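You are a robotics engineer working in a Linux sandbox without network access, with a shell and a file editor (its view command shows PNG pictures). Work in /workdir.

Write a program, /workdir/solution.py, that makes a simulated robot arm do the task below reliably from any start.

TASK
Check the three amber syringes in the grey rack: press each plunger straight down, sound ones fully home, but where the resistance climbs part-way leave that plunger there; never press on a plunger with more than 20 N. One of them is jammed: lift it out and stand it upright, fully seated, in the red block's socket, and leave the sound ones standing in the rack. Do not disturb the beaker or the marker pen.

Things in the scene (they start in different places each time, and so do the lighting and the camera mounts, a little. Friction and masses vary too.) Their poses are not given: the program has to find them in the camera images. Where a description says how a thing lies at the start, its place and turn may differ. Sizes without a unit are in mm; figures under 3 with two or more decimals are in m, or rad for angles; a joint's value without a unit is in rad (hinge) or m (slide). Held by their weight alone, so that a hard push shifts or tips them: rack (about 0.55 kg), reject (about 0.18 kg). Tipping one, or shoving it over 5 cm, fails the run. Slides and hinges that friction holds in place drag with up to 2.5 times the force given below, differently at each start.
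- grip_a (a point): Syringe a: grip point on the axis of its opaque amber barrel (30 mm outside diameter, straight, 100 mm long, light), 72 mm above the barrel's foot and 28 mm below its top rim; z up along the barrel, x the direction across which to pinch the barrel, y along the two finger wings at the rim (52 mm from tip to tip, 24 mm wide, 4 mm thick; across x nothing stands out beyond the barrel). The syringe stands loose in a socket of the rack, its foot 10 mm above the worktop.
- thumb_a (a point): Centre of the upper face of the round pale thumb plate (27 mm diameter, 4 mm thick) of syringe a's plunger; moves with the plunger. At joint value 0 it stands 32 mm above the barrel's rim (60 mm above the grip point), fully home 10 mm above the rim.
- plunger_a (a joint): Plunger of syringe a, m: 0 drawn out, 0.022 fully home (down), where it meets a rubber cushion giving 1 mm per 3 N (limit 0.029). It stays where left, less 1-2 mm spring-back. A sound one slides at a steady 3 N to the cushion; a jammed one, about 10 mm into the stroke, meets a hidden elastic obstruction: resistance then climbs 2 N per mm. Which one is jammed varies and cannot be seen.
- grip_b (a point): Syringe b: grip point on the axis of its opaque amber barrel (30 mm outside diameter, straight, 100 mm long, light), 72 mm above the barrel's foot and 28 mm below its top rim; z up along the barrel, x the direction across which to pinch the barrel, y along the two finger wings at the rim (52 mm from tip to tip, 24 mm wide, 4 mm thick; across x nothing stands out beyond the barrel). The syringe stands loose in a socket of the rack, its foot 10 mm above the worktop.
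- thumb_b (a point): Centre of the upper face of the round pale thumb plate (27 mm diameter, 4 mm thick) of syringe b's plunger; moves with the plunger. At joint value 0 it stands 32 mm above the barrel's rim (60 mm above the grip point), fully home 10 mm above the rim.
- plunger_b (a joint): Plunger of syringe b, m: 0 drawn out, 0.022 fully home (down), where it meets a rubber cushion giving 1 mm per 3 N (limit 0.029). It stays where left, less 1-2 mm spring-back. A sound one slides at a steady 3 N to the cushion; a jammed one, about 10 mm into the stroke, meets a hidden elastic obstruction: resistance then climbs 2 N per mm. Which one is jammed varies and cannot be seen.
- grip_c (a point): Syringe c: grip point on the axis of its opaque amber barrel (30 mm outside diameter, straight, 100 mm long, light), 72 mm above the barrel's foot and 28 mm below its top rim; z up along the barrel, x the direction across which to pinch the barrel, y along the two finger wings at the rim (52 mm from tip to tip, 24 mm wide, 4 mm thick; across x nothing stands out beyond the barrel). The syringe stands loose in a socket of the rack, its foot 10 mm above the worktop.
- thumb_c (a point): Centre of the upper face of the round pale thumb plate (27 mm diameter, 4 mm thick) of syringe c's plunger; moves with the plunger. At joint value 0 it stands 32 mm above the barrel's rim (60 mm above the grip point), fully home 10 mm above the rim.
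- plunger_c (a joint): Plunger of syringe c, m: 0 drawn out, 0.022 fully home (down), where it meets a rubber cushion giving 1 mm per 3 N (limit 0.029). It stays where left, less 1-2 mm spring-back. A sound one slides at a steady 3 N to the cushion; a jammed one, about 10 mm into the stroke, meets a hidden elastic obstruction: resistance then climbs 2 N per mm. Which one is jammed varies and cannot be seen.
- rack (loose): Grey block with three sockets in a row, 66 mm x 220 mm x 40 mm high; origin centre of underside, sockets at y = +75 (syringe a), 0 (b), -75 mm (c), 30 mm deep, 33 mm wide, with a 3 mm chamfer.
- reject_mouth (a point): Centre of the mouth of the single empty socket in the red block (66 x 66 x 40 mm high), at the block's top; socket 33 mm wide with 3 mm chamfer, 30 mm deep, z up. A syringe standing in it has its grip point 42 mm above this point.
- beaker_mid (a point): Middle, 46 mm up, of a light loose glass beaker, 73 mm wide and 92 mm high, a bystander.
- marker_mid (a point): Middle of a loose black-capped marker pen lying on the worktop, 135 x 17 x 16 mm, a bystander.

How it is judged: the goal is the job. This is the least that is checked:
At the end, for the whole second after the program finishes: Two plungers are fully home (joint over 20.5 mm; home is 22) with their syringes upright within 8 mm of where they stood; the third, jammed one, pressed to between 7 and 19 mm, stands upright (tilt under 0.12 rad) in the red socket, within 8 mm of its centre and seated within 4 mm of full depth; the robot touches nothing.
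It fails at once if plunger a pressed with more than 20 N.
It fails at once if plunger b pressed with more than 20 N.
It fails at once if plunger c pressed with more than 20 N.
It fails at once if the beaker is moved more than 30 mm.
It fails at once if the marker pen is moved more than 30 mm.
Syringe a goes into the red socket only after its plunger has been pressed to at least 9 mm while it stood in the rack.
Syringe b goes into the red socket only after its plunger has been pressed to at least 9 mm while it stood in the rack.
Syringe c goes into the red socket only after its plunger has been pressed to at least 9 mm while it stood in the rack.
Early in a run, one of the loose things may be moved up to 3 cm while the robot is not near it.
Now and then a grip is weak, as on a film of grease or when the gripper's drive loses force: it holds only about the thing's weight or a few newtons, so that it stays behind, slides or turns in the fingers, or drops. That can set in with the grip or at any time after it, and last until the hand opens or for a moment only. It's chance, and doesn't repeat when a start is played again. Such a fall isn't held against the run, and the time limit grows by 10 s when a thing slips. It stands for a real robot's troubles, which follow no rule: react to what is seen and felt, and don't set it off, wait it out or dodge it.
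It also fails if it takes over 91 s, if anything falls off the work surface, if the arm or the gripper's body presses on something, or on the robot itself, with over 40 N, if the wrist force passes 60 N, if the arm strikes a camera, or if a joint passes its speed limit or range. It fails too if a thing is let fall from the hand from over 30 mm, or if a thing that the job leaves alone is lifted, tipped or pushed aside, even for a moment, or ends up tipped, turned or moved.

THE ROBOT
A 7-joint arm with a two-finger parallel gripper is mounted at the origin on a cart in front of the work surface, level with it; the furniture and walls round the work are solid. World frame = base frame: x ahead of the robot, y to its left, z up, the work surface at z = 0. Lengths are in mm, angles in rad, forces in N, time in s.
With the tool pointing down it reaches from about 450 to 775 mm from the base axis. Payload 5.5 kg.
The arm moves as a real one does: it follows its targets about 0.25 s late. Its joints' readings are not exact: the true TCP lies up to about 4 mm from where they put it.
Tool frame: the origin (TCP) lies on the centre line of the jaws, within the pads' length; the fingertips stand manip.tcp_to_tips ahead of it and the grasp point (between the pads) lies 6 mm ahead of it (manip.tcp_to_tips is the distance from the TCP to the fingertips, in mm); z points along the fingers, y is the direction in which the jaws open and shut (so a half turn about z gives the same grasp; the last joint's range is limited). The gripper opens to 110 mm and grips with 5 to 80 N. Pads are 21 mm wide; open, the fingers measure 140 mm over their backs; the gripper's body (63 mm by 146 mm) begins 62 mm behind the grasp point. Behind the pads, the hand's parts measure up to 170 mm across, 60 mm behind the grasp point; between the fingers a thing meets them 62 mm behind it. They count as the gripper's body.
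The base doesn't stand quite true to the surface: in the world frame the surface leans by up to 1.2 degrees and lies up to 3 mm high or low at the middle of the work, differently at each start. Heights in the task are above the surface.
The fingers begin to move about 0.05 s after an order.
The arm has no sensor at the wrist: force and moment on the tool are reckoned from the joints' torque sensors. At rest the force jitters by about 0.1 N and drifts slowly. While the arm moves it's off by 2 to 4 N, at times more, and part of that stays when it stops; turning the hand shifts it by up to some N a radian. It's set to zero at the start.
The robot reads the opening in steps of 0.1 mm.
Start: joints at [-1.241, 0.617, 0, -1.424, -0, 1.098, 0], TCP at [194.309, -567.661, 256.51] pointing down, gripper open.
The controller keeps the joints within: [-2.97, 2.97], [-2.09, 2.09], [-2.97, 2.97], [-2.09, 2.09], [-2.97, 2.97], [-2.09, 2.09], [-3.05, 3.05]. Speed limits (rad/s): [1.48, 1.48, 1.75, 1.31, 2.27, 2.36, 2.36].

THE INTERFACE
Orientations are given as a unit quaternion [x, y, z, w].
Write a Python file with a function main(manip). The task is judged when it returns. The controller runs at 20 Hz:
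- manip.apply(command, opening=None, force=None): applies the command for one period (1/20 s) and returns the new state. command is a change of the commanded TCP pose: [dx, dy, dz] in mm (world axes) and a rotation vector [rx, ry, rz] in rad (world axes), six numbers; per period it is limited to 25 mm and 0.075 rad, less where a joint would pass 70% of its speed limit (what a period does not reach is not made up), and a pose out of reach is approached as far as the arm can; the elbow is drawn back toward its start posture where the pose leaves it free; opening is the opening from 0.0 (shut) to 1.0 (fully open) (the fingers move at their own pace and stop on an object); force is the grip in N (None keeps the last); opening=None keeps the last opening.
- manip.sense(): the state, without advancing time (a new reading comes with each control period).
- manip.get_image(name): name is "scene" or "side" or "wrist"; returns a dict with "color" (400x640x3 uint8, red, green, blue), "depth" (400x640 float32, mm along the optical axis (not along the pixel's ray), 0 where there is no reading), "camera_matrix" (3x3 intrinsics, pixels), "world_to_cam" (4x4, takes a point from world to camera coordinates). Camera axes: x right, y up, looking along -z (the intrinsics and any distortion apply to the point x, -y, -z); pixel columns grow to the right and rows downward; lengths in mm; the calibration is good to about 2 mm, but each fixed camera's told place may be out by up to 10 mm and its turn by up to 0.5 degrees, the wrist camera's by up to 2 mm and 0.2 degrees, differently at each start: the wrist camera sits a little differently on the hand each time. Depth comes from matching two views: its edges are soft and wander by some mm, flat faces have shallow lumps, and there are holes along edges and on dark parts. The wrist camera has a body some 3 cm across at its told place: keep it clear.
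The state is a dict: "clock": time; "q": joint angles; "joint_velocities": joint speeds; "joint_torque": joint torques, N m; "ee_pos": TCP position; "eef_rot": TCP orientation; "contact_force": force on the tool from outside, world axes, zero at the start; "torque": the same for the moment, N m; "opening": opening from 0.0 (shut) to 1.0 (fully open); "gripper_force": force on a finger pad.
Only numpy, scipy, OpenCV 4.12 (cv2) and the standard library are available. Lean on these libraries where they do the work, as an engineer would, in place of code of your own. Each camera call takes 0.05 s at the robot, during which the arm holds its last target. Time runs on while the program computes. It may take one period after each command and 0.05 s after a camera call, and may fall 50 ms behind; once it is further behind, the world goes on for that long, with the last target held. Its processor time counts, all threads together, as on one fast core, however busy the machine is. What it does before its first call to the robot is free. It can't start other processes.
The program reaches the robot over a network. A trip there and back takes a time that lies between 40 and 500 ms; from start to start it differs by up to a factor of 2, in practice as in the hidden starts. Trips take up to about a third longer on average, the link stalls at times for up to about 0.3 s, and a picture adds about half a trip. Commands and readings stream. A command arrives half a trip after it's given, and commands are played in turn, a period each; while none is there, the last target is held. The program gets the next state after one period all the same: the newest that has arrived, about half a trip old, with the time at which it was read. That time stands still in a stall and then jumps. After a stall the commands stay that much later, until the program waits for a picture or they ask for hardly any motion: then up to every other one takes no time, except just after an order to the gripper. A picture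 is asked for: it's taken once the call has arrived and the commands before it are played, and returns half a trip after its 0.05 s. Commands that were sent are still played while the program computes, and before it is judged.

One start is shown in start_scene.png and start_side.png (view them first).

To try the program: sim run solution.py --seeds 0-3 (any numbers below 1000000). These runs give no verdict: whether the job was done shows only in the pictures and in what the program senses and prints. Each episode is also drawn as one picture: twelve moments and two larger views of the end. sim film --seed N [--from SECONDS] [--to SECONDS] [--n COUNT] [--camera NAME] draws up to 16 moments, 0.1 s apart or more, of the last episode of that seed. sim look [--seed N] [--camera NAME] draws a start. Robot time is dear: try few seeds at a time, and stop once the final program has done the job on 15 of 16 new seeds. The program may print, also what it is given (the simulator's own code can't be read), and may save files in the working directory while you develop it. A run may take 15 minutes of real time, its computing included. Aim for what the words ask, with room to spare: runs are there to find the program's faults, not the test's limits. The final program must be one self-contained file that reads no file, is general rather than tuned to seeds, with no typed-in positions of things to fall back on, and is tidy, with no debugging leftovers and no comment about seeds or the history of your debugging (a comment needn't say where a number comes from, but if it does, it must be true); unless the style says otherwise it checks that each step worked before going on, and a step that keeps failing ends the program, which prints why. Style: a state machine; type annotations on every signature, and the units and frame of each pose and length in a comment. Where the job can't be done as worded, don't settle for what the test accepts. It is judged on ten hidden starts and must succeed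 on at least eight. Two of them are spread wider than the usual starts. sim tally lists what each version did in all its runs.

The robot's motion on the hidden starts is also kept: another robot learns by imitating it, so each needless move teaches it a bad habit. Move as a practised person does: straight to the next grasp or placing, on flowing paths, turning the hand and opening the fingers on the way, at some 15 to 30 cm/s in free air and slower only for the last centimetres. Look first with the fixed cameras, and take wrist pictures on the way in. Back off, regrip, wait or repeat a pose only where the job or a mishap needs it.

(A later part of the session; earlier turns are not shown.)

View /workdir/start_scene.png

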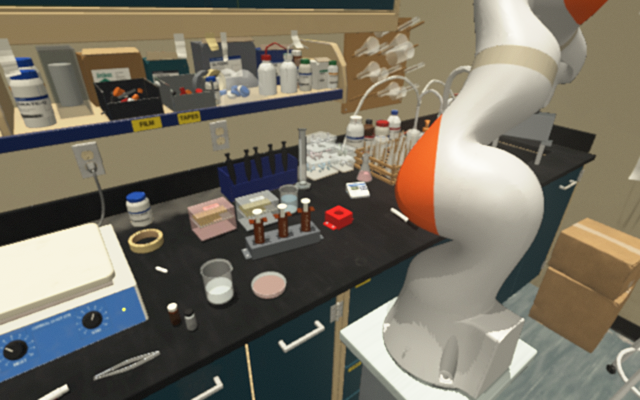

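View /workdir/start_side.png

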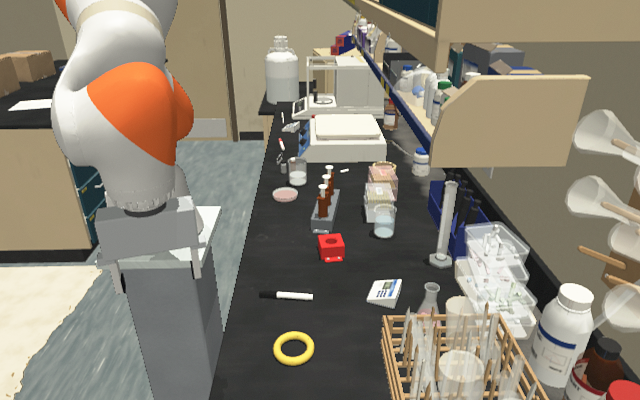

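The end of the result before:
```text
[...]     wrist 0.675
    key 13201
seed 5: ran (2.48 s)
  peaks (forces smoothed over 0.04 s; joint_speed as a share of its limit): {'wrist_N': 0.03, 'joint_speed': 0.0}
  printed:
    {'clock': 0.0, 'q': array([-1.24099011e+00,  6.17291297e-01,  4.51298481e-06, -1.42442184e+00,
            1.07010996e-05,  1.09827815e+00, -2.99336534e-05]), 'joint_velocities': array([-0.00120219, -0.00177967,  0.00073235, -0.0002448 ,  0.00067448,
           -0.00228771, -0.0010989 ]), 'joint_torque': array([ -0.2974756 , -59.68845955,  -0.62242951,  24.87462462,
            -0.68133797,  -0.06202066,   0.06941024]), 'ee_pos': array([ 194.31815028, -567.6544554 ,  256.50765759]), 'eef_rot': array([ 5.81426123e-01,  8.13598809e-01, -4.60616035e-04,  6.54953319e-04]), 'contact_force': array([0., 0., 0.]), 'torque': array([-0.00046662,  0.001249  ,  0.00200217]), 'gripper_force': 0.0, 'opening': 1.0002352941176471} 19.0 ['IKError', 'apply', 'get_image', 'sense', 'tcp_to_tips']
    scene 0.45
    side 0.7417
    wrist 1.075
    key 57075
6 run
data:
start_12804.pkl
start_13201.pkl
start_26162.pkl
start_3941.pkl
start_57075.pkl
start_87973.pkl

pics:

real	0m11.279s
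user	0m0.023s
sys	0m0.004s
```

```bash
cd /workdir; i=0; for k in 3941 26162 12804 87973 13201 57075; do mv data/start_$k.pkl data/s$i.pkl; i=$((i+1)); done
cat > u.py <<'E'
import numpy as np, pickle, cv2
from scipy.spatial.transform import Rotation as R
np.set_printoptions(precision=3,suppress=True,linewidth=150)
def cloud(im):
    K=im['camera_matrix'];d=im['depth'];v,u=np.mgrid[:d.shape[0],:d.shape[1]]
    p=np.stack([(u-K[0,2])/K[0,0]*d,-(v-K[1,2])/K[1,1]*d,-d],-1)
    T=np.linalg.inv(im['world_to_cam']);return p@T[:3,:3].T+T[:3,3]
E
cat > a.py <<'E'
from u import *
rows=[];tops=[]
for i in range(6):
    d=pickle.load(open(f'data/s{i}.pkl','rb'))
    if i<2:
      for n in ['scene','side','wrist']:
        print(n,{k:v for k,v in d[n].items() if k not in('color','depth','world_to_cam')});print(np.linalg.inv(d[n]['world_to_cam']))
    T=np.eye(4);T[:3,:3]=R.from_quat(d['s']['eef_rot']).as_matrix();T[:3,3]=d['s']['ee_pos']
    if i<2:print(T);print(np.linalg.inv(T)@np.linalg.inv(d['wrist']['world_to_cam']))
    rows.append(np.hstack([d[n]['color'] for n in ['scene','side','wrist']]))
    top=np.zeros((500,700,3),np.uint8);H=np.zeros((500,700),np.float32)
    P=np.vstack([cloud(d[n])[d[n]['depth']>0] for n in['scene','side']]);C=np.vstack([d[n]['color'][d[n]['depth']>0] for n in['scene','side']])
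    o=np.argsort(P[:,2]);P=P[o];C=C[o]
    r=((1200-P[:,0])/2).astype(int);c=((600-P[:,1])/2).astype(int);m=(r>=0)&(r<499)&(c>=0)&(c<699)&(P[:,2]>-30)
    for a in(0,1):
      for b in (0,1): top[r[m]+a,c[m]+b]=C[m];H[r[m]+a,c[m]+b]=P[m,2]
    if i<2: tops.append(np.hstack([top[...,::-1],cv2.applyColorMap(np.clip(H/2,0,255).astype(np.uint8),cv2.COLORMAP_JET)]))
cv2.imwrite('pics/a.png',np.vstack(rows[:3])[...,::-1]);cv2.imwrite('pics/b.png',np.vstack(rows[3:])[...,::-1]);cv2.imwrite('pics/t.png',np.vstack(tops))
E
python3 a.py
```

View /workdir/pics/a.png

View /workdir/pics/b.png

View /workdir/pics/t.png

```text
scene {'camera_matrix': array([[356.211,   0.   , 321.111],
       [  0.   , 356.211, 207.863],
       [  0.   ,   0.   ,   1.   ]])}
[[  -0.627    0.377   -0.682 -260.595]
 [  -0.779   -0.34     0.527  521.66 ]
 [  -0.033    0.861    0.507  633.877]
 [   0.       0.       0.       1.   ]]
side {'camera_matrix': array([[435.949,   0.   , 319.298],
       [  0.   , 435.949, 194.972],
       [  0.   ,   0.   ,   1.   ]])}
[[    1.        0.028    -0.002   461.431]
 [   -0.015     0.458    -0.889 -1179.551]
 [   -0.024     0.888     0.458   710.927]
 [    0.        0.        0.        1.   ]]
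wrist {'camera_matrix': array([[431.269,   0.   , 323.217],
       [  0.   , 431.269, 195.812],
       [  0.   ,   0.   ,   1.   ]])}
[[  -0.946    0.31     0.095  230.317]
 [  -0.324   -0.904   -0.281 -637.121]
 [  -0.001   -0.296    0.955  374.503]
 [   0.       0.       0.       1.   ]]
[[  -0.324    0.946    0.001  194.318]
 [   0.946    0.324   -0.002 -567.67 ]
 [  -0.002    0.      -1.     256.516]
 [   0.       0.       0.       1.   ]]
[[   0.      -0.955   -0.298  -77.559]
 [  -1.       0.      -0.001   11.57 ]
 [   0.001    0.298   -0.955 -117.86 ]
 [   0.       0.       0.       1.   ]]
scene {'camera_matrix': array([[356.211,   0.   , 321.111],
       [  0.   , 356.211, 207.863],
       [  0.   ,   0.   ,   1.   ]])}
[[  -0.593    0.413   -0.692 -232.491]
 [  -0.805   -0.299    0.512  548.922]
 [   0.004    0.86     0.51   634.902]
 [   0.       0.       0.       1.   ]]
side {'camera_matrix': array([[435.949,   0.   , 319.298],
       [  0.   , 435.949, 194.972],
       [  0.   ,   0.   ,   1.   ]])}
[[    1.        0.024     0.016   491.233]
 [    0.002     0.5      -0.866 -1166.171]
 [   -0.028     0.866     0.499   745.889]
 [    0.        0.        0.        1.   ]]
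wrist {'camera_matrix': array([[431.269,   0.   , 323.217],
       [  0.   , 431.269, 195.812],
       [  0.   ,   0.   ,   1.   ]])}
[[  -0.946    0.31     0.095  230.318]
 [  -0.324   -0.904   -0.281 -637.12 ]
 [  -0.001   -0.296    0.955  374.503]
 [   0.       0.       0.       1.   ]]
[[  -0.324    0.946    0.001  194.311]
 [   0.946    0.324   -0.001 -567.653]
 [  -0.002    0.      -1.     256.502]
 [   0.       0.       0.       1.   ]]
[[   0.      -0.955   -0.298  -77.57 ]
 [  -1.       0.      -0.001   11.57 ]
 [   0.001    0.298   -0.955 -117.879]
 [   0.       0.       0.       1.   ]]
```

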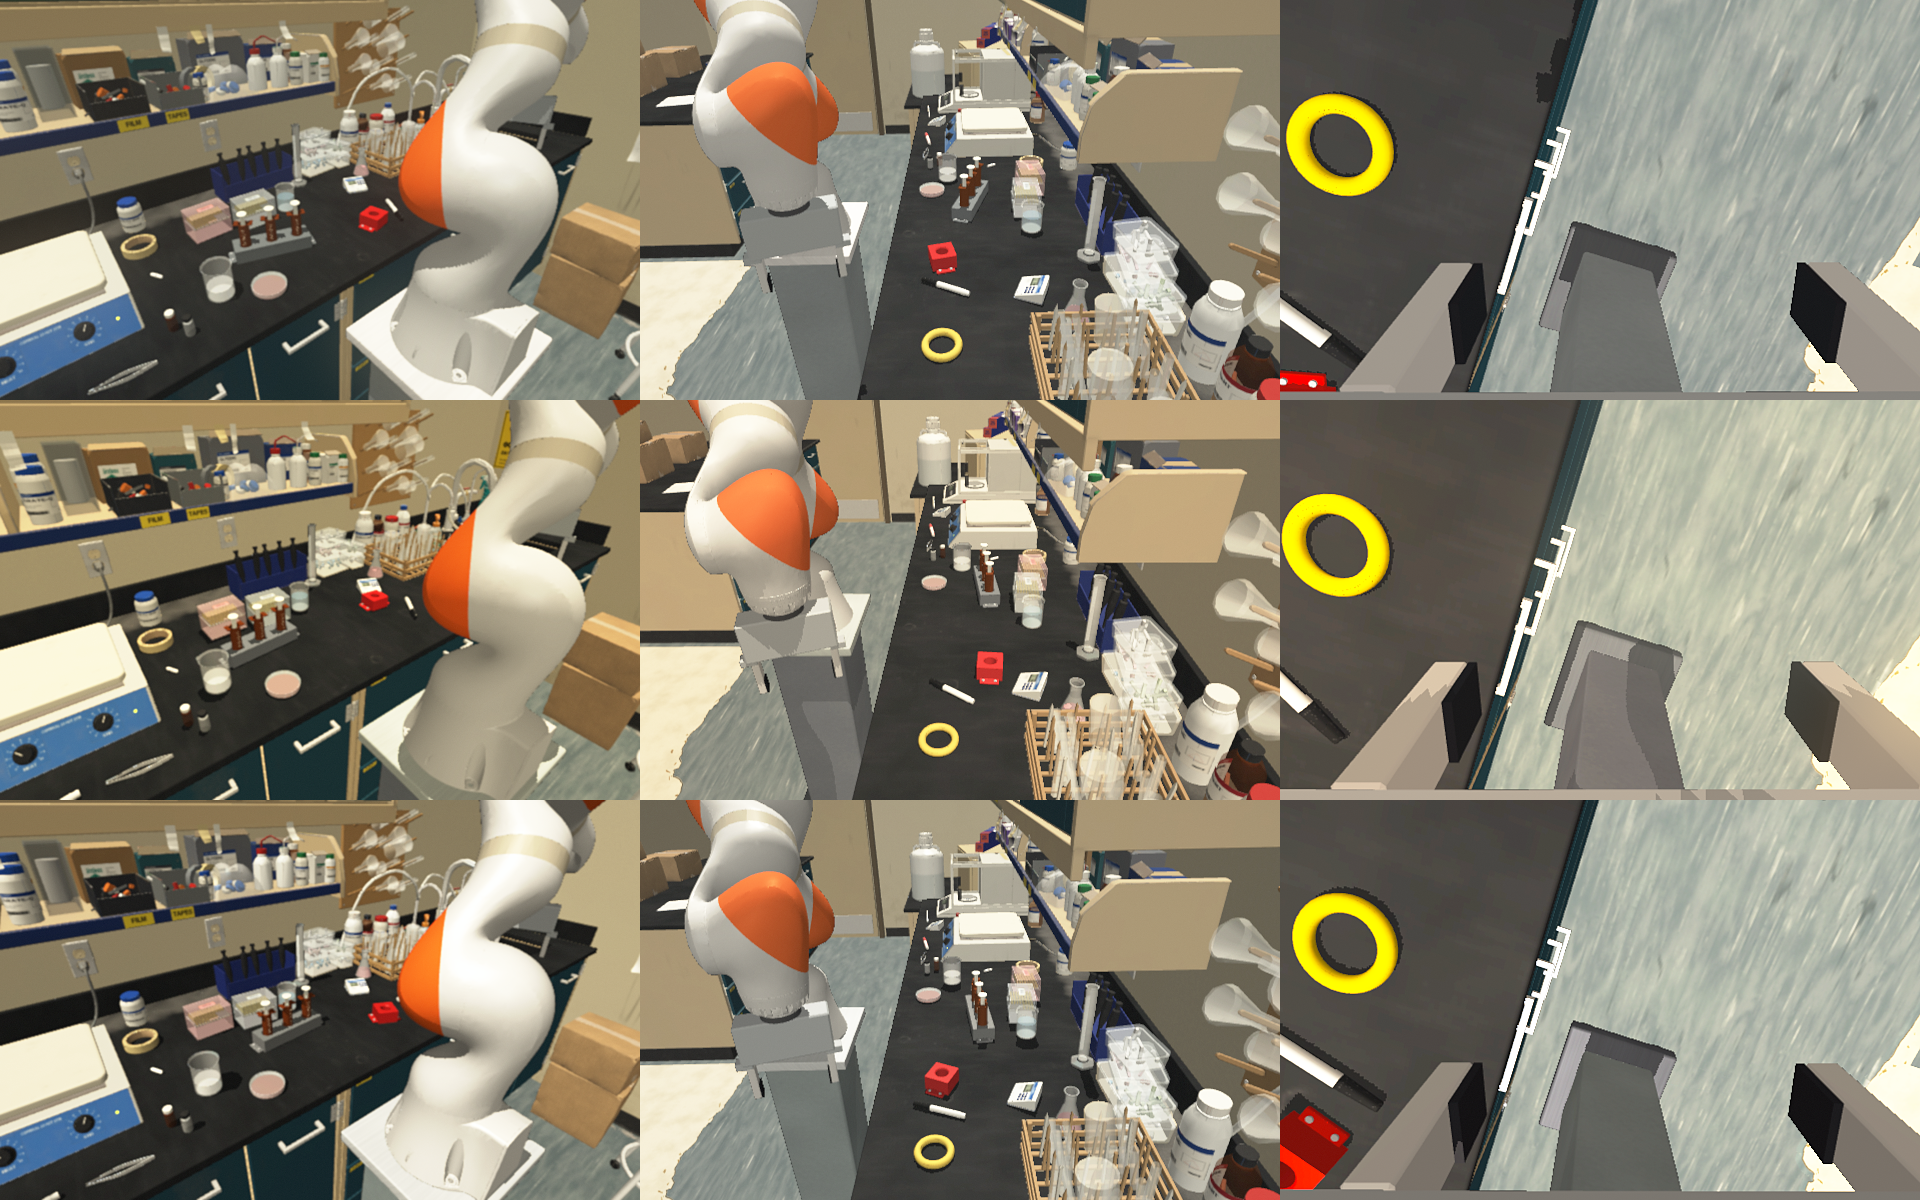

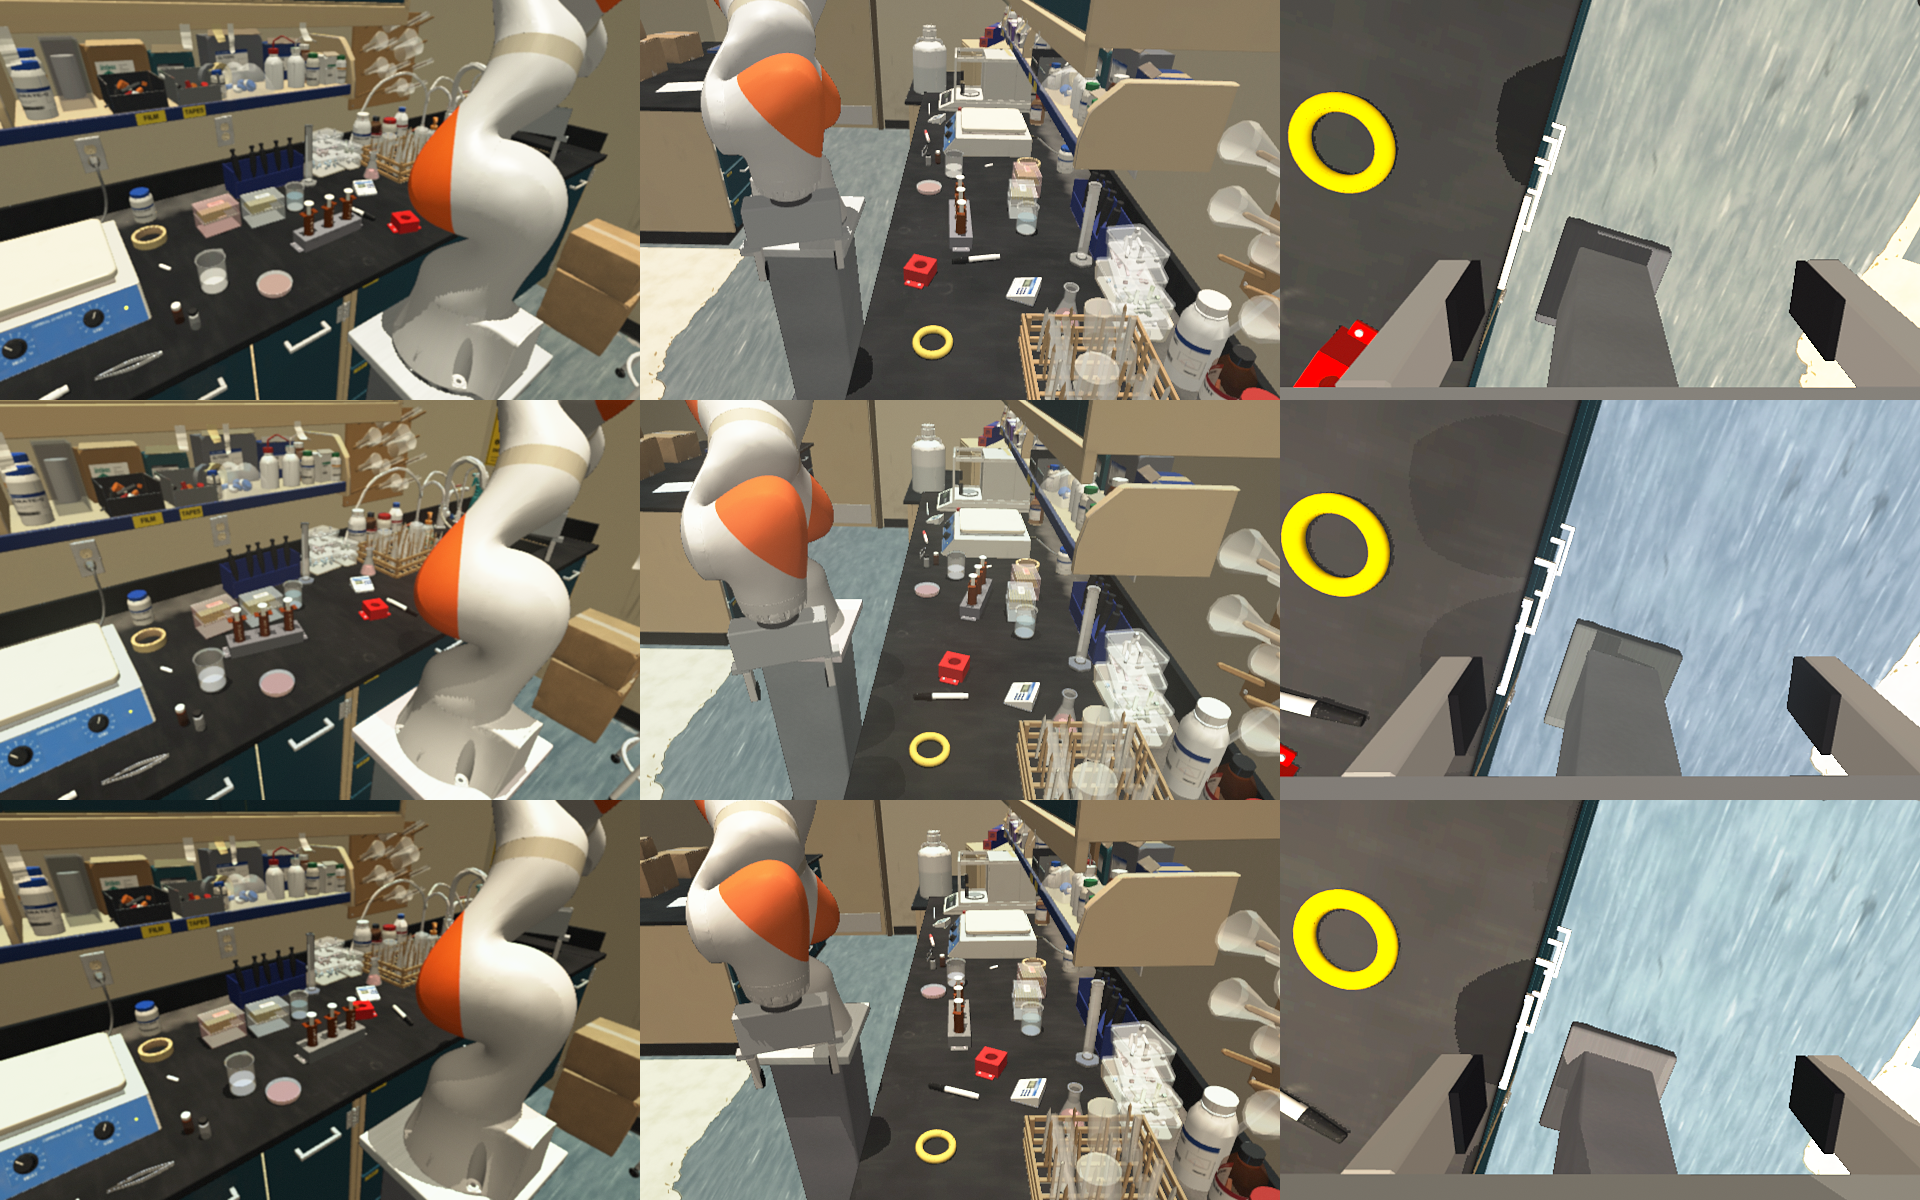

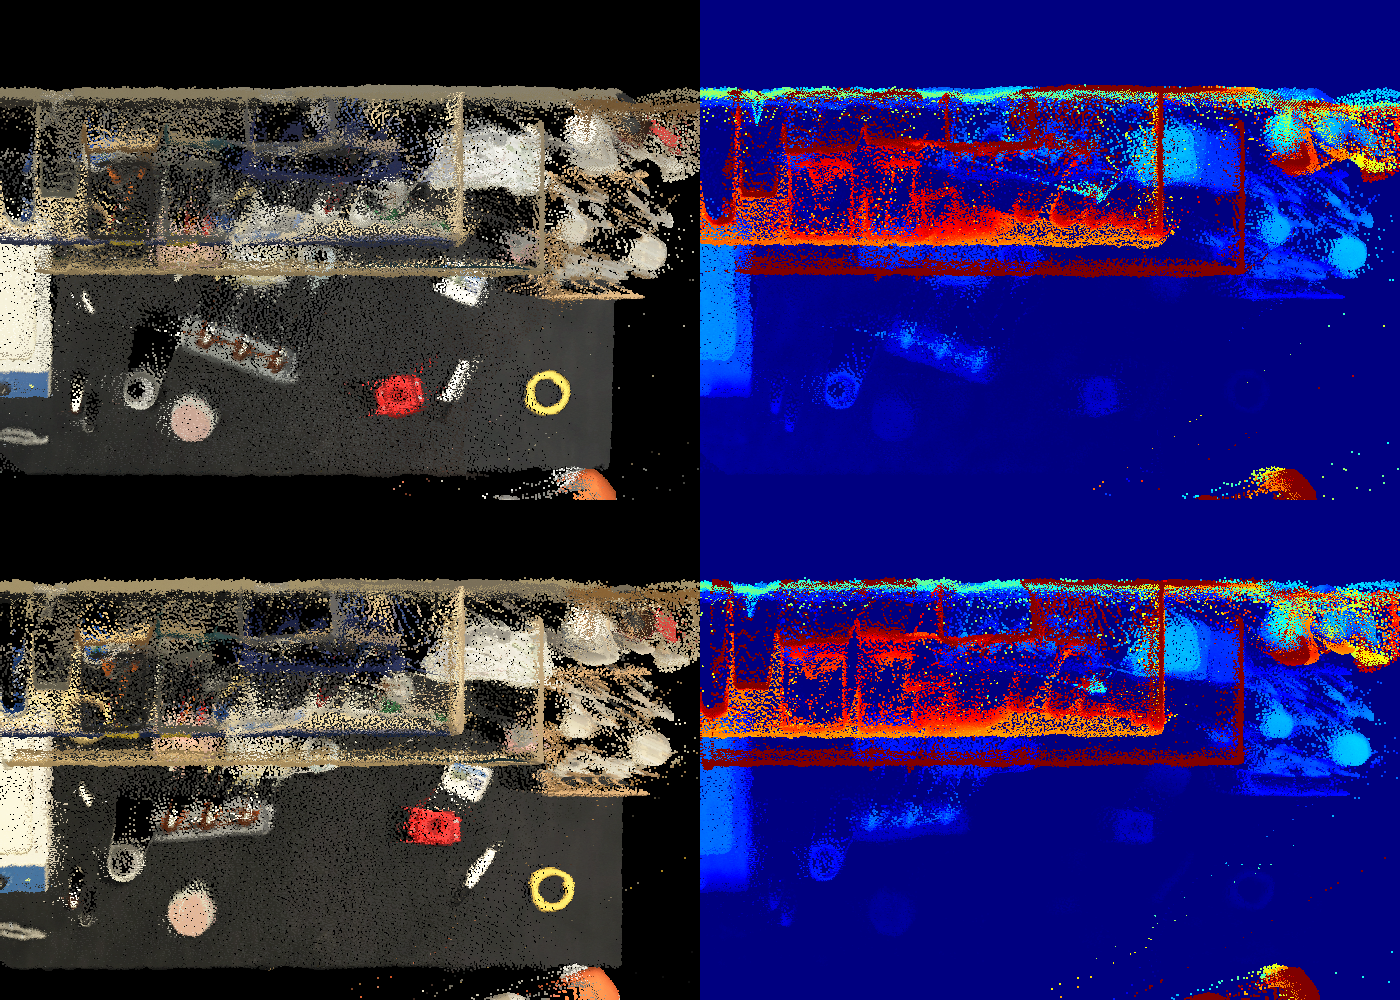

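```bash
cd /workdir; cat > a.py <<'E'
from u import *
rows=[]
for i in range(6):
    d=pickle.load(open(f'data/s{i}.pkl','rb'))
    r=[]
    for n,(x,y) in [('scene',(215,180)),('side',(240,140))]:
        c=d[n]['color'][y:y+100,x:x+160,::-1];P=cloud(d[n])[y:y+100,x:x+160]
        h=cv2.applyColorMap(np.clip(P[...,2]*1.6,0,255).astype(np.uint8),cv2.COLORMAP_JET);h[d[n]['depth'][y:y+100,x:x+160]==0]=0
        r+=[c,h]
    rows.append(cv2.resize(np.hstack(r),None,fx=3,fy=3,interpolation=cv2.INTER_NEAREST))
    P=np.vstack([cloud(d[n])[d[n]['depth']>0] for n in['scene','side']]);P=P[(abs(P[:,1])<350)&(P[:,0]>400)]
    print([(z,int(np.percentile(P[(P[:,2]>z)&(P[:,2]<z+50),0],2))) for z in range(150,750,50)])
cv2.imwrite('pics/a.png',np.vstack(rows))
E
python3 a.py
```

View /workdir/pics/a.png

```text
Traceback (most recent call last):
  File "/workdir/a.py", line 12, in <module>
    print([(z,int(np.percentile(P[(P[:,2]>z)&(P[:,2]<z+50),0],2))) for z in range(150,750,50)])
                  ~~~~~~~~~~~~~^^^^^^^^^^^^^^^^^^^^^^^^^^^^^^^^^
IndexError: index -1 is out of bounds for axis 0 with size 0
```

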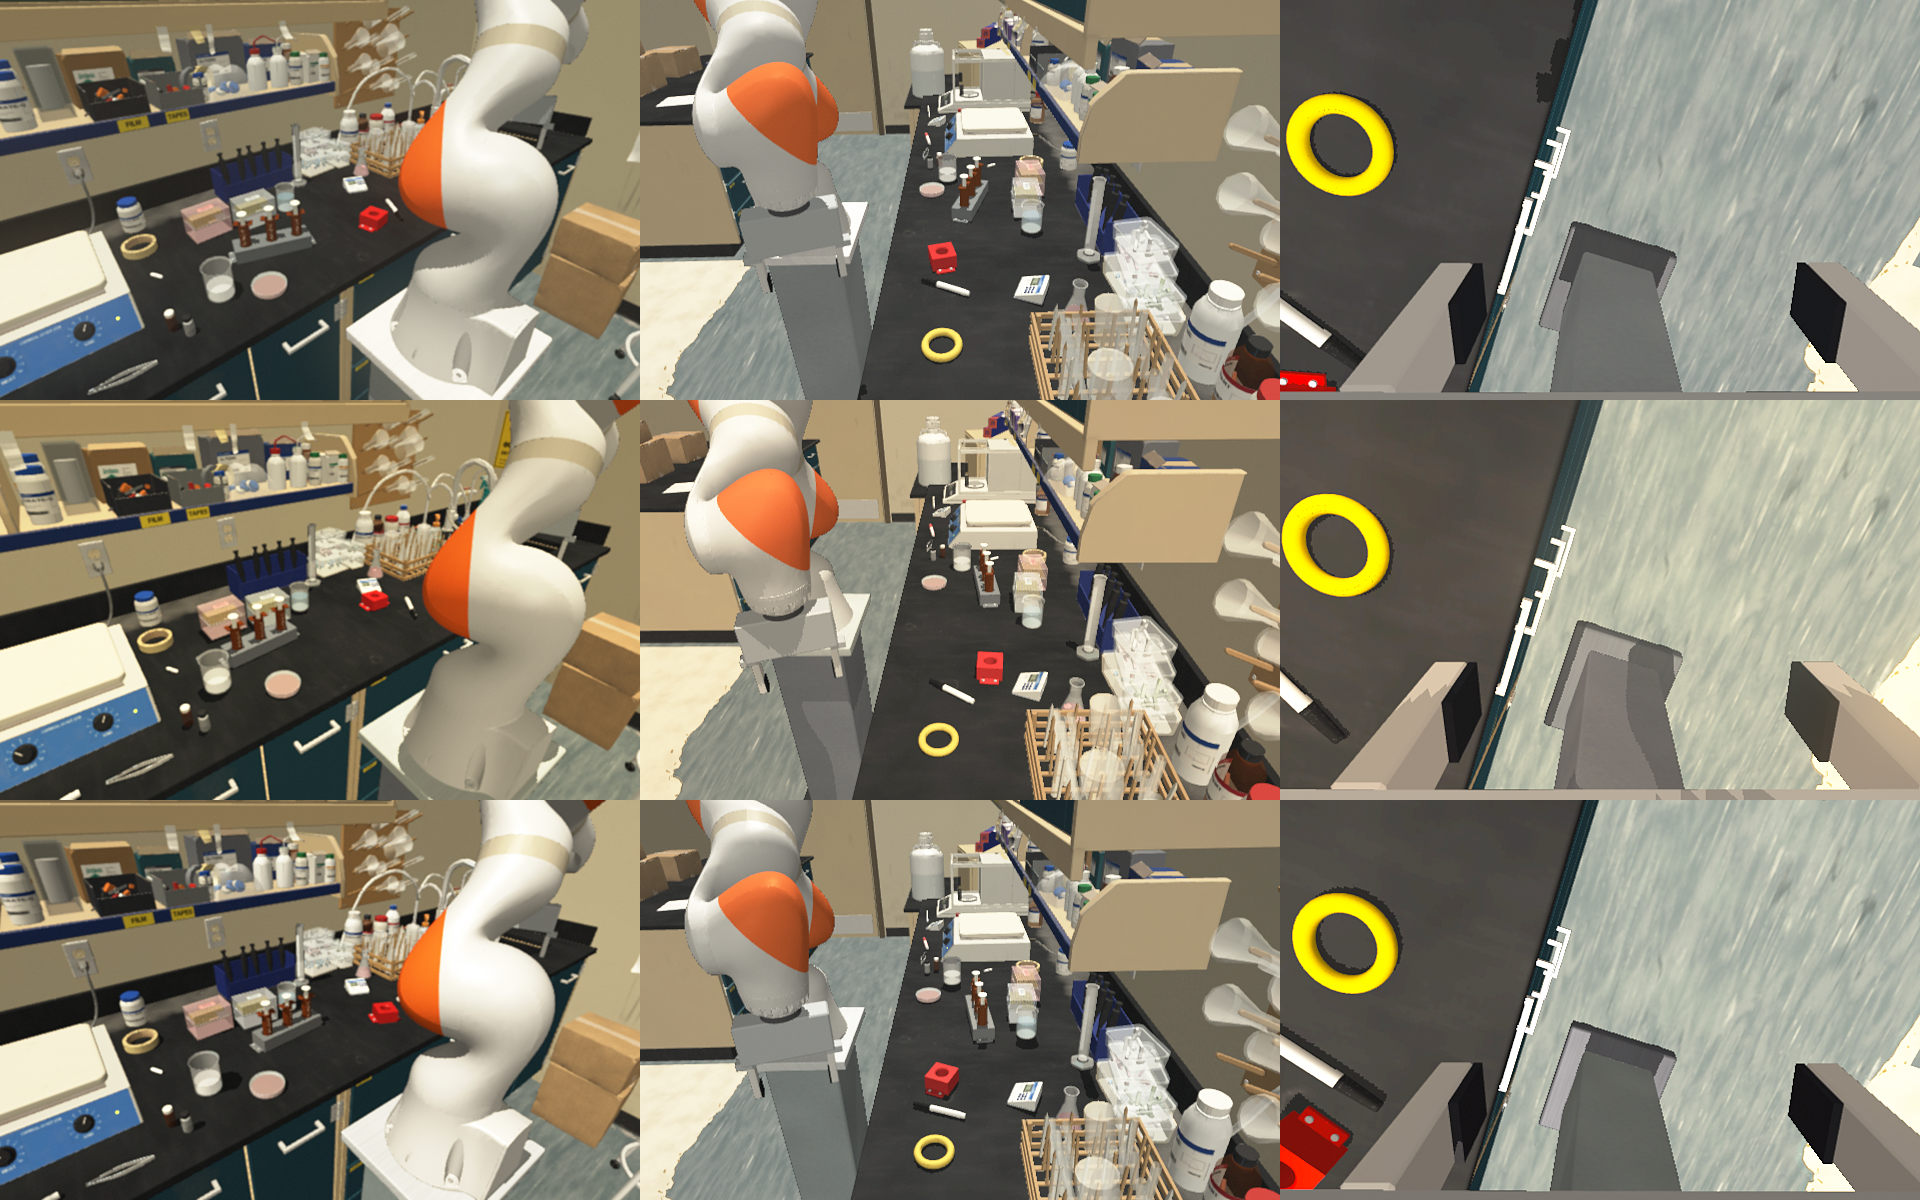

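```bash
cd /workdir; sed -i 's/for z in range(150,750,50)\])/for z in range(150,750,50) if ((P[:,2]>z)\&(P[:,2]<z+50)).any()])/; s#pics/a.png#pics/z.png#' a.py; python3 a.py
```

View /workdir/pics/z.png

```text
[(150, 812), (200, 813), (250, 965), (300, 734), (350, 711), (400, 720), (450, 740), (500, 778), (550, 650), (600, 651), (650, 665)]
[(150, 823), (200, 825), (250, 929), (300, 740), (350, 728), (400, 741), (450, 763), (500, 704), (550, 670), (600, 671), (650, 675)]
[(150, 821), (200, 822), (250, 963), (300, 723), (350, 711), (400, 722), (450, 745), (500, 739), (550, 649), (600, 650), (650, 661)]
[(150, 818), (200, 816), (250, 983), (300, 728), (350, 715), (400, 723), (450, 739), (500, 772), (550, 649), (600, 650), (650, 649)]
[(150, 811), (200, 813), (250, 970), (300, 736), (350, 716), (400, 725), (450, 744), (500, 773), (550, 656), (600, 659), (650, 667)]
[(150, 814), (200, 812), (250, 991), (300, 733), (350, 714), (400, 720), (450, 736), (500, 773), (550, 653), (600, 652), (650, 659)]
```

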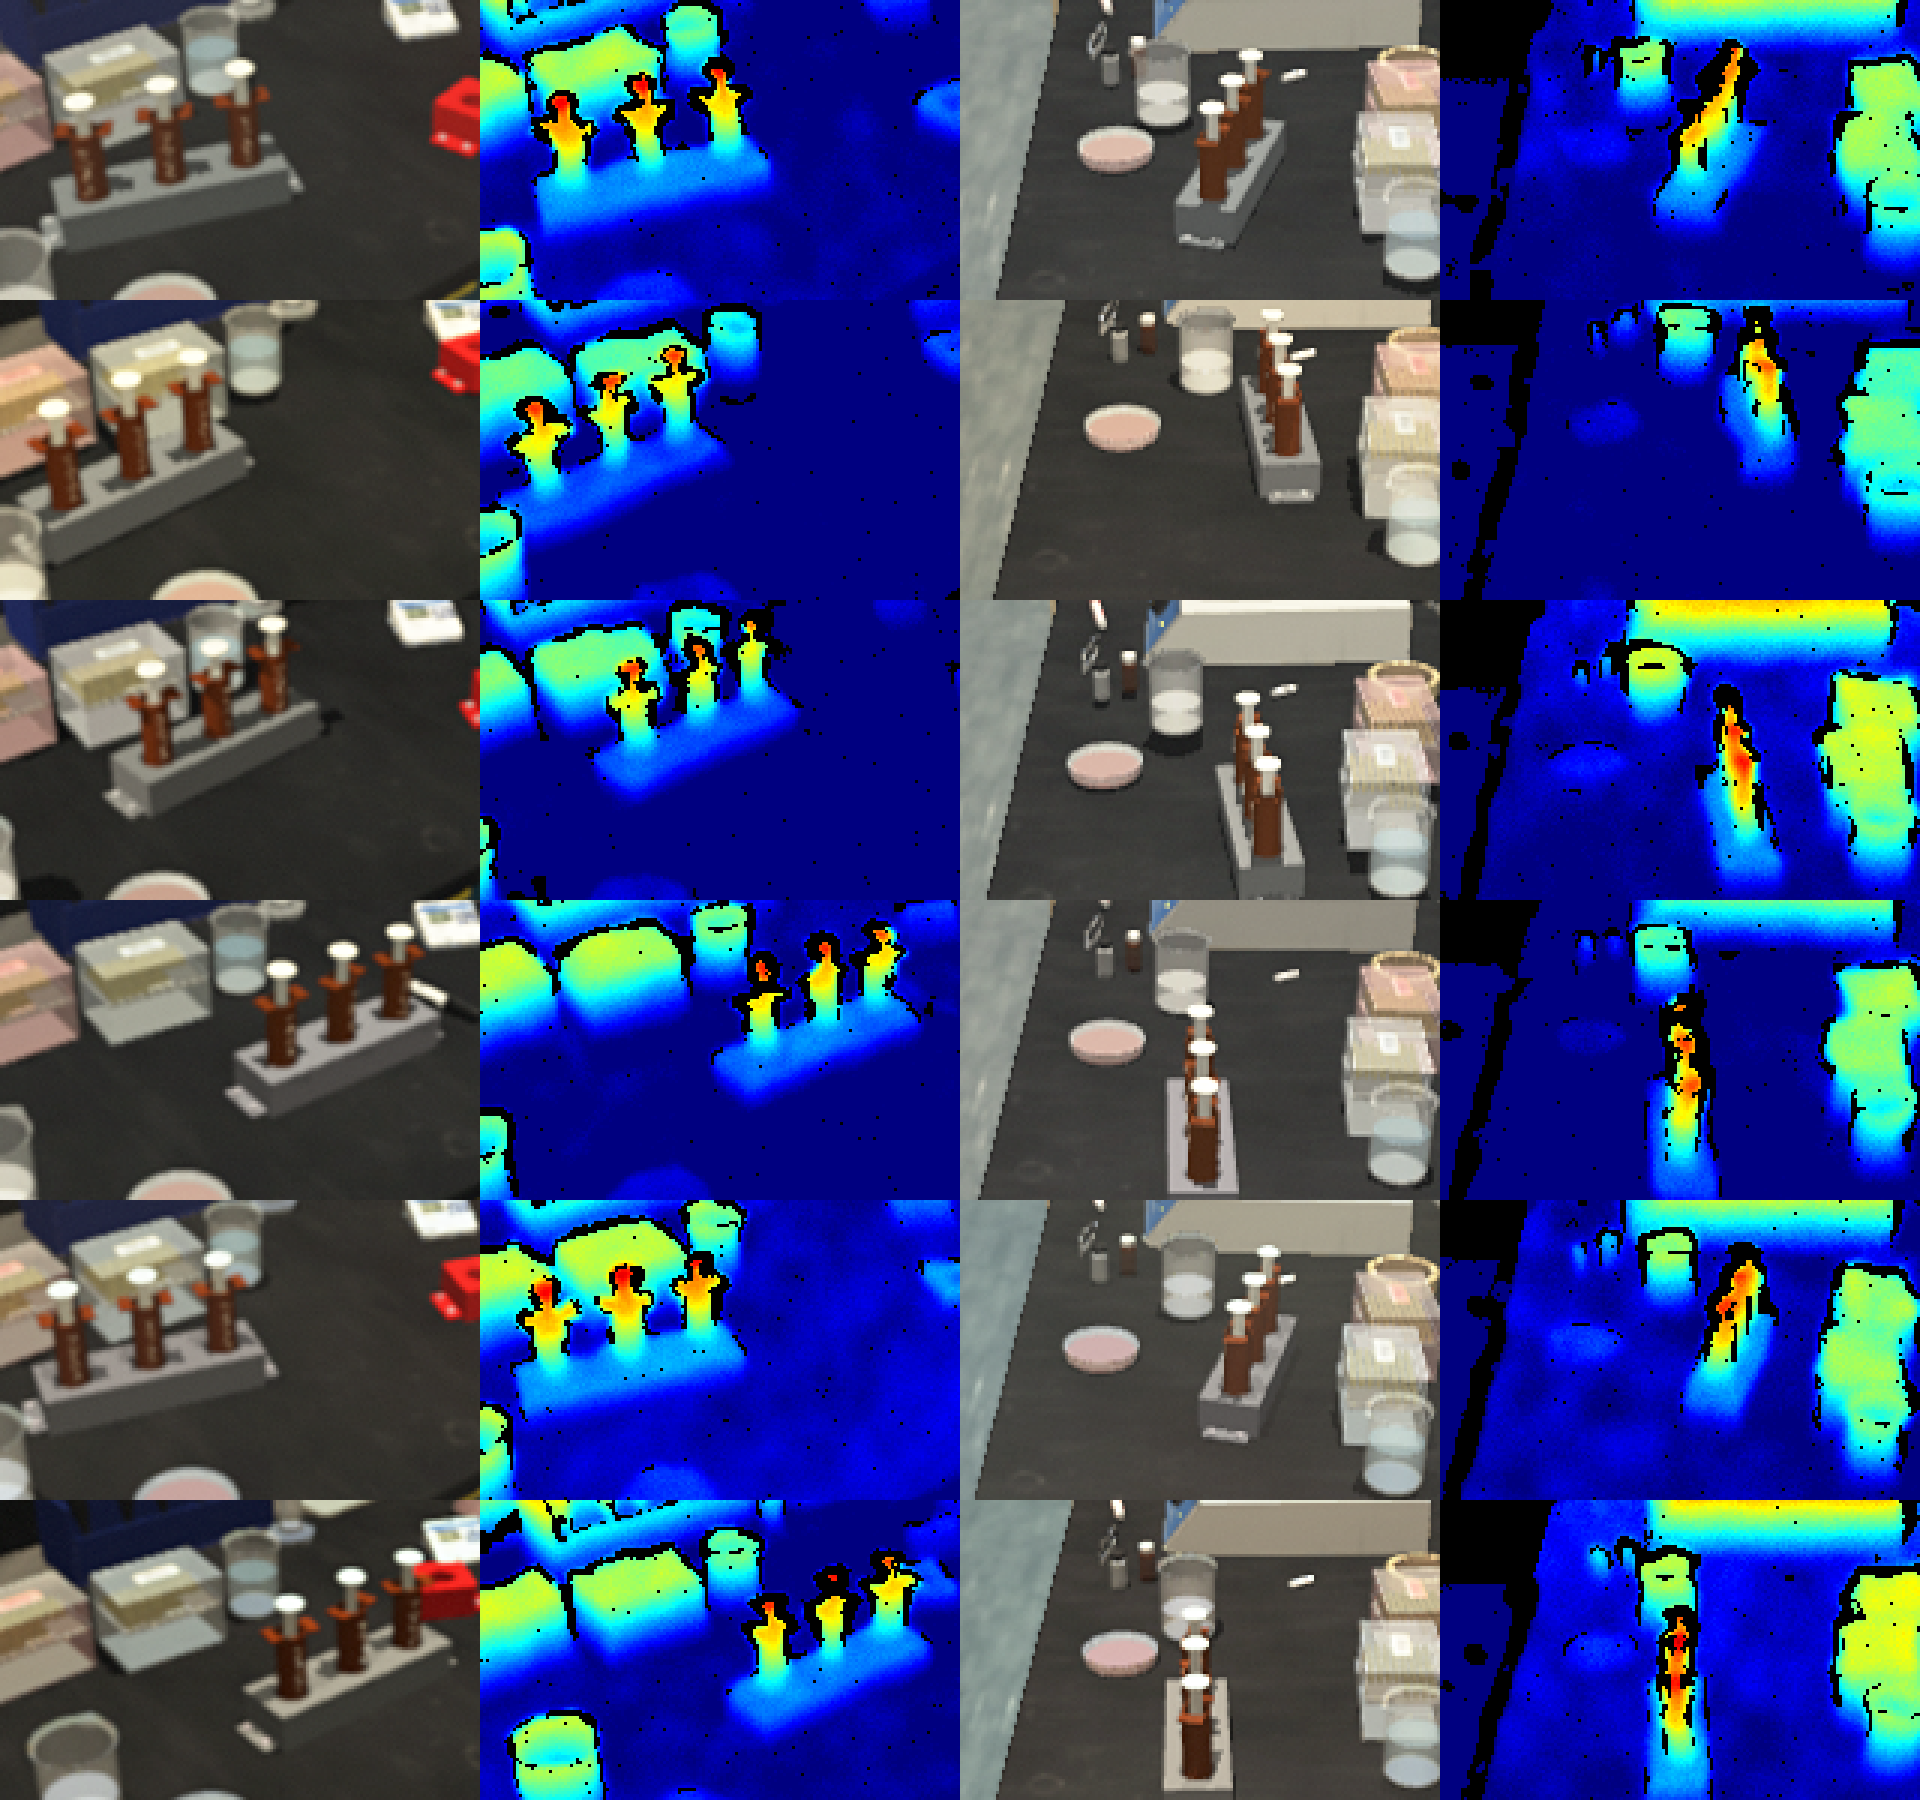

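```bash
cd /workdir; cat > core.py <<'E'
from __future__ import annotations
from dataclasses import dataclass
from typing import Any, Callable
import cv2
import numpy as np
from scipy import ndimage
from scipy.spatial.transform import Rotation, Slerp
Array=np.ndarray
DT=0.05
UP=np.array([0,0,1.])
def unit(v): return v/np.linalg.norm(v)
class View:
    def __init__(self,image):
        self.rgb=image['color'];self.K=image['camera_matrix'];self.to_cam=image['world_to_cam']
        T=np.linalg.inv(self.to_cam);self.eye=T[:3,3];self.axes=T[:3,:3]
        d=image['depth'];v,u=np.indices(d.shape)
        self.valid=d>0
        self.points=self.eye+self.rays(np.stack([u,v],-1))*d[...,None]
        self.hue,self.sat,self.val=cv2.split(cv2.cvtColor(self.rgb,cv2.COLOR_RGB2HSV))
    def rays(self,px):
        K=self.K
        return np.stack([(px[...,0]-K[0,2])/K[0,0],(K[1,2]-px[...,1])/K[1,1],-np.ones(px.shape[:-1])],-1)@self.axes.T
    def amber(self): return (self.hue>=5)&(self.hue<=17)&(self.sat>130)&(self.val>25)
    def red(self): return ((self.hue<=3)|(self.hue>=172))&(self.sat>150)&(self.val>60)
def fit_surface(view):
    p=view.points[::4,::4][(view.valid&(view.sat<90)&(view.val<120))[::4,::4]]
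    p=p[(abs(p[:,2])<35)&(p[:,0]>300)&(np.hypot(p[:,0],p[:,1])<850)]
    A=np.c_[p[:,:2],np.ones(len(p))];c=np.array([0,0,np.median(p[:,2])])
    for tol in(15,8,5,3):
        k=abs(A@c-p[:,2])<tol;c=np.linalg.lstsq(A[k],p[k,2],rcond=None)[0]
    return c
def height(c,p): return p[...,2]-p[...,:2]@c[:2]-c[2]
def sel(view,mask,lo,hi):
    p=view.points[mask&view.valid];h=height(fit_surface(view),p);r=np.hypot(p[:,0],p[:,1])
    return p[(h>lo)&(h<hi)&(r>330)&(r<820)&(p[:,0]>0),:2]
def peaks(p,sig,n):
    from scipy.spatial import cKDTree
    out=[]
    while len(p)>=5 and len(out)<n:
        cnt=cKDTree(p).query_ball_point(p,sig,return_length=True);c=p[cnt.argmax()]
        for _ in range(3): c=p[np.linalg.norm(p-c,axis=1)<sig].mean(0)
        out.append((c,cnt.max()));p=p[np.linalg.norm(p-c,axis=1)>2*sig]
    return out
E
cat > a.py <<'E'
from u import *
from core import *
for i in range(6):
    d=pickle.load(open(f'data/s{i}.pkl','rb'))
    for n in['scene','side']:
        v=View(d[n]);print(i,n,fit_surface(v))
        print('  amber',[(c.round().tolist(),int(k)) for c,k in peaks(sel(v,v.amber(),50,125),20,6)])
        print('  red',[(c.round().tolist(),int(k)) for c,k in peaks(sel(v,v.red(),28,55),45,3)])
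    w=d['wrist']['depth'];print(w[w>0].min())
E
python3 a.py
```

```text
0 scene [-0.007  0.017  5.387]
  amber [([514.0, 192.0], 132), ([468.0, 52.0], 108), ([494.0, 122.0], 108), ([607.0, -510.0], 31), ([568.0, 186.0], 4), ([522.0, 89.0], 3)]
  red [([401.0, -198.0], 267)]
0 side [-0.007  0.016  2.844]
  amber [([477.0, 57.0], 112), ([504.0, 116.0], 86), ([525.0, 182.0], 47), ([536.0, 228.0], 5)]
  red [([413.0, -201.0], 353)]
69.51836
1 scene [-0.015  0.004  0.098]
  amber [([547.0, 262.0], 165), ([561.0, 113.0], 143), ([554.0, 187.0], 136), ([629.0, -505.0], 37), ([576.0, 229.0], 5), ([595.0, 183.0], 4)]
  red [([544.0, -259.0], 204)]
1 side [-0.017 -0.003  2.961]
  amber [([568.0, 100.0], 110), ([552.0, 167.0], 45), ([546.0, 237.0], 22)]
  red [([547.0, -277.0], 377)]
68.575035
2 scene [  0.007   0.022 -12.265]
  amber [([527.0, 132.0], 136), ([542.0, -15.0], 107), ([532.0, 57.0], 107), ([616.0, -500.0], 29), ([578.0, -57.0], 6), ([555.0, 94.0], 5)]
  red [([425.0, -254.0], 213)]
2 side [ 0.008  0.02  -2.465]
  amber [([553.0, -28.0], 112), ([541.0, 38.0], 34), ([536.0, 110.0], 15), ([538.0, 162.0], 6)]
  red [([439.0, -263.0], 472)]
70.14486
3 scene [  0.026   0.001 -15.282]
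  amber [([483.0, -103.0], 123), ([477.0, 49.0], 113), ([478.0, -29.0], 109), ([626.0, -506.0], 30), ([506.0, -146.0], 4), ([508.0, -68.0], 4)]
  red [([375.0, -263.0], 251)]
3 side [  0.025  -0.    -18.359]
  amber [([486.0, -118.0], 141), ([481.0, -53.0], 13), ([478.0, 78.0], 6), ([494.0, 28.0], 3)]
  red [([380.0, -279.0], 396)]
67.267395
4 scene [-0.017 -0.005 17.289]
  amber [([531.0, 163.0], 127), ([552.0, 234.0], 123), ([515.0, 93.0], 114), ([620.0, -501.0], 31), ([566.0, 123.0], 8), ([589.0, 198.0], 8)]
  red [([461.0, -222.0], 210)]
4 side [-0.016  0.003 12.82 ]
  amber [([524.0, 71.0], 109), ([549.0, 132.0], 34), ([565.0, 197.0], 16)]
  red [([466.0, -244.0], 385)]
67.3526
5 scene [-0.     0.013  2.031]
  amber [([467.0, -83.0], 117), ([463.0, 68.0], 117), ([466.0, -7.0], 109), ([634.0, -504.0], 22), ([686.0, 255.0], 20), ([491.0, -128.0], 9)]
  red [([549.0, -224.0], 111)]
5 side [0.002 0.022 6.1  ]
  amber [([462.0, -98.0], 114), ([465.0, 63.0], 11), ([457.0, -47.0], 10), ([458.0, 2.0], 2), ([616.0, -511.0], 2)]
  red [([547.0, -228.0], 433)]
65.68057
```

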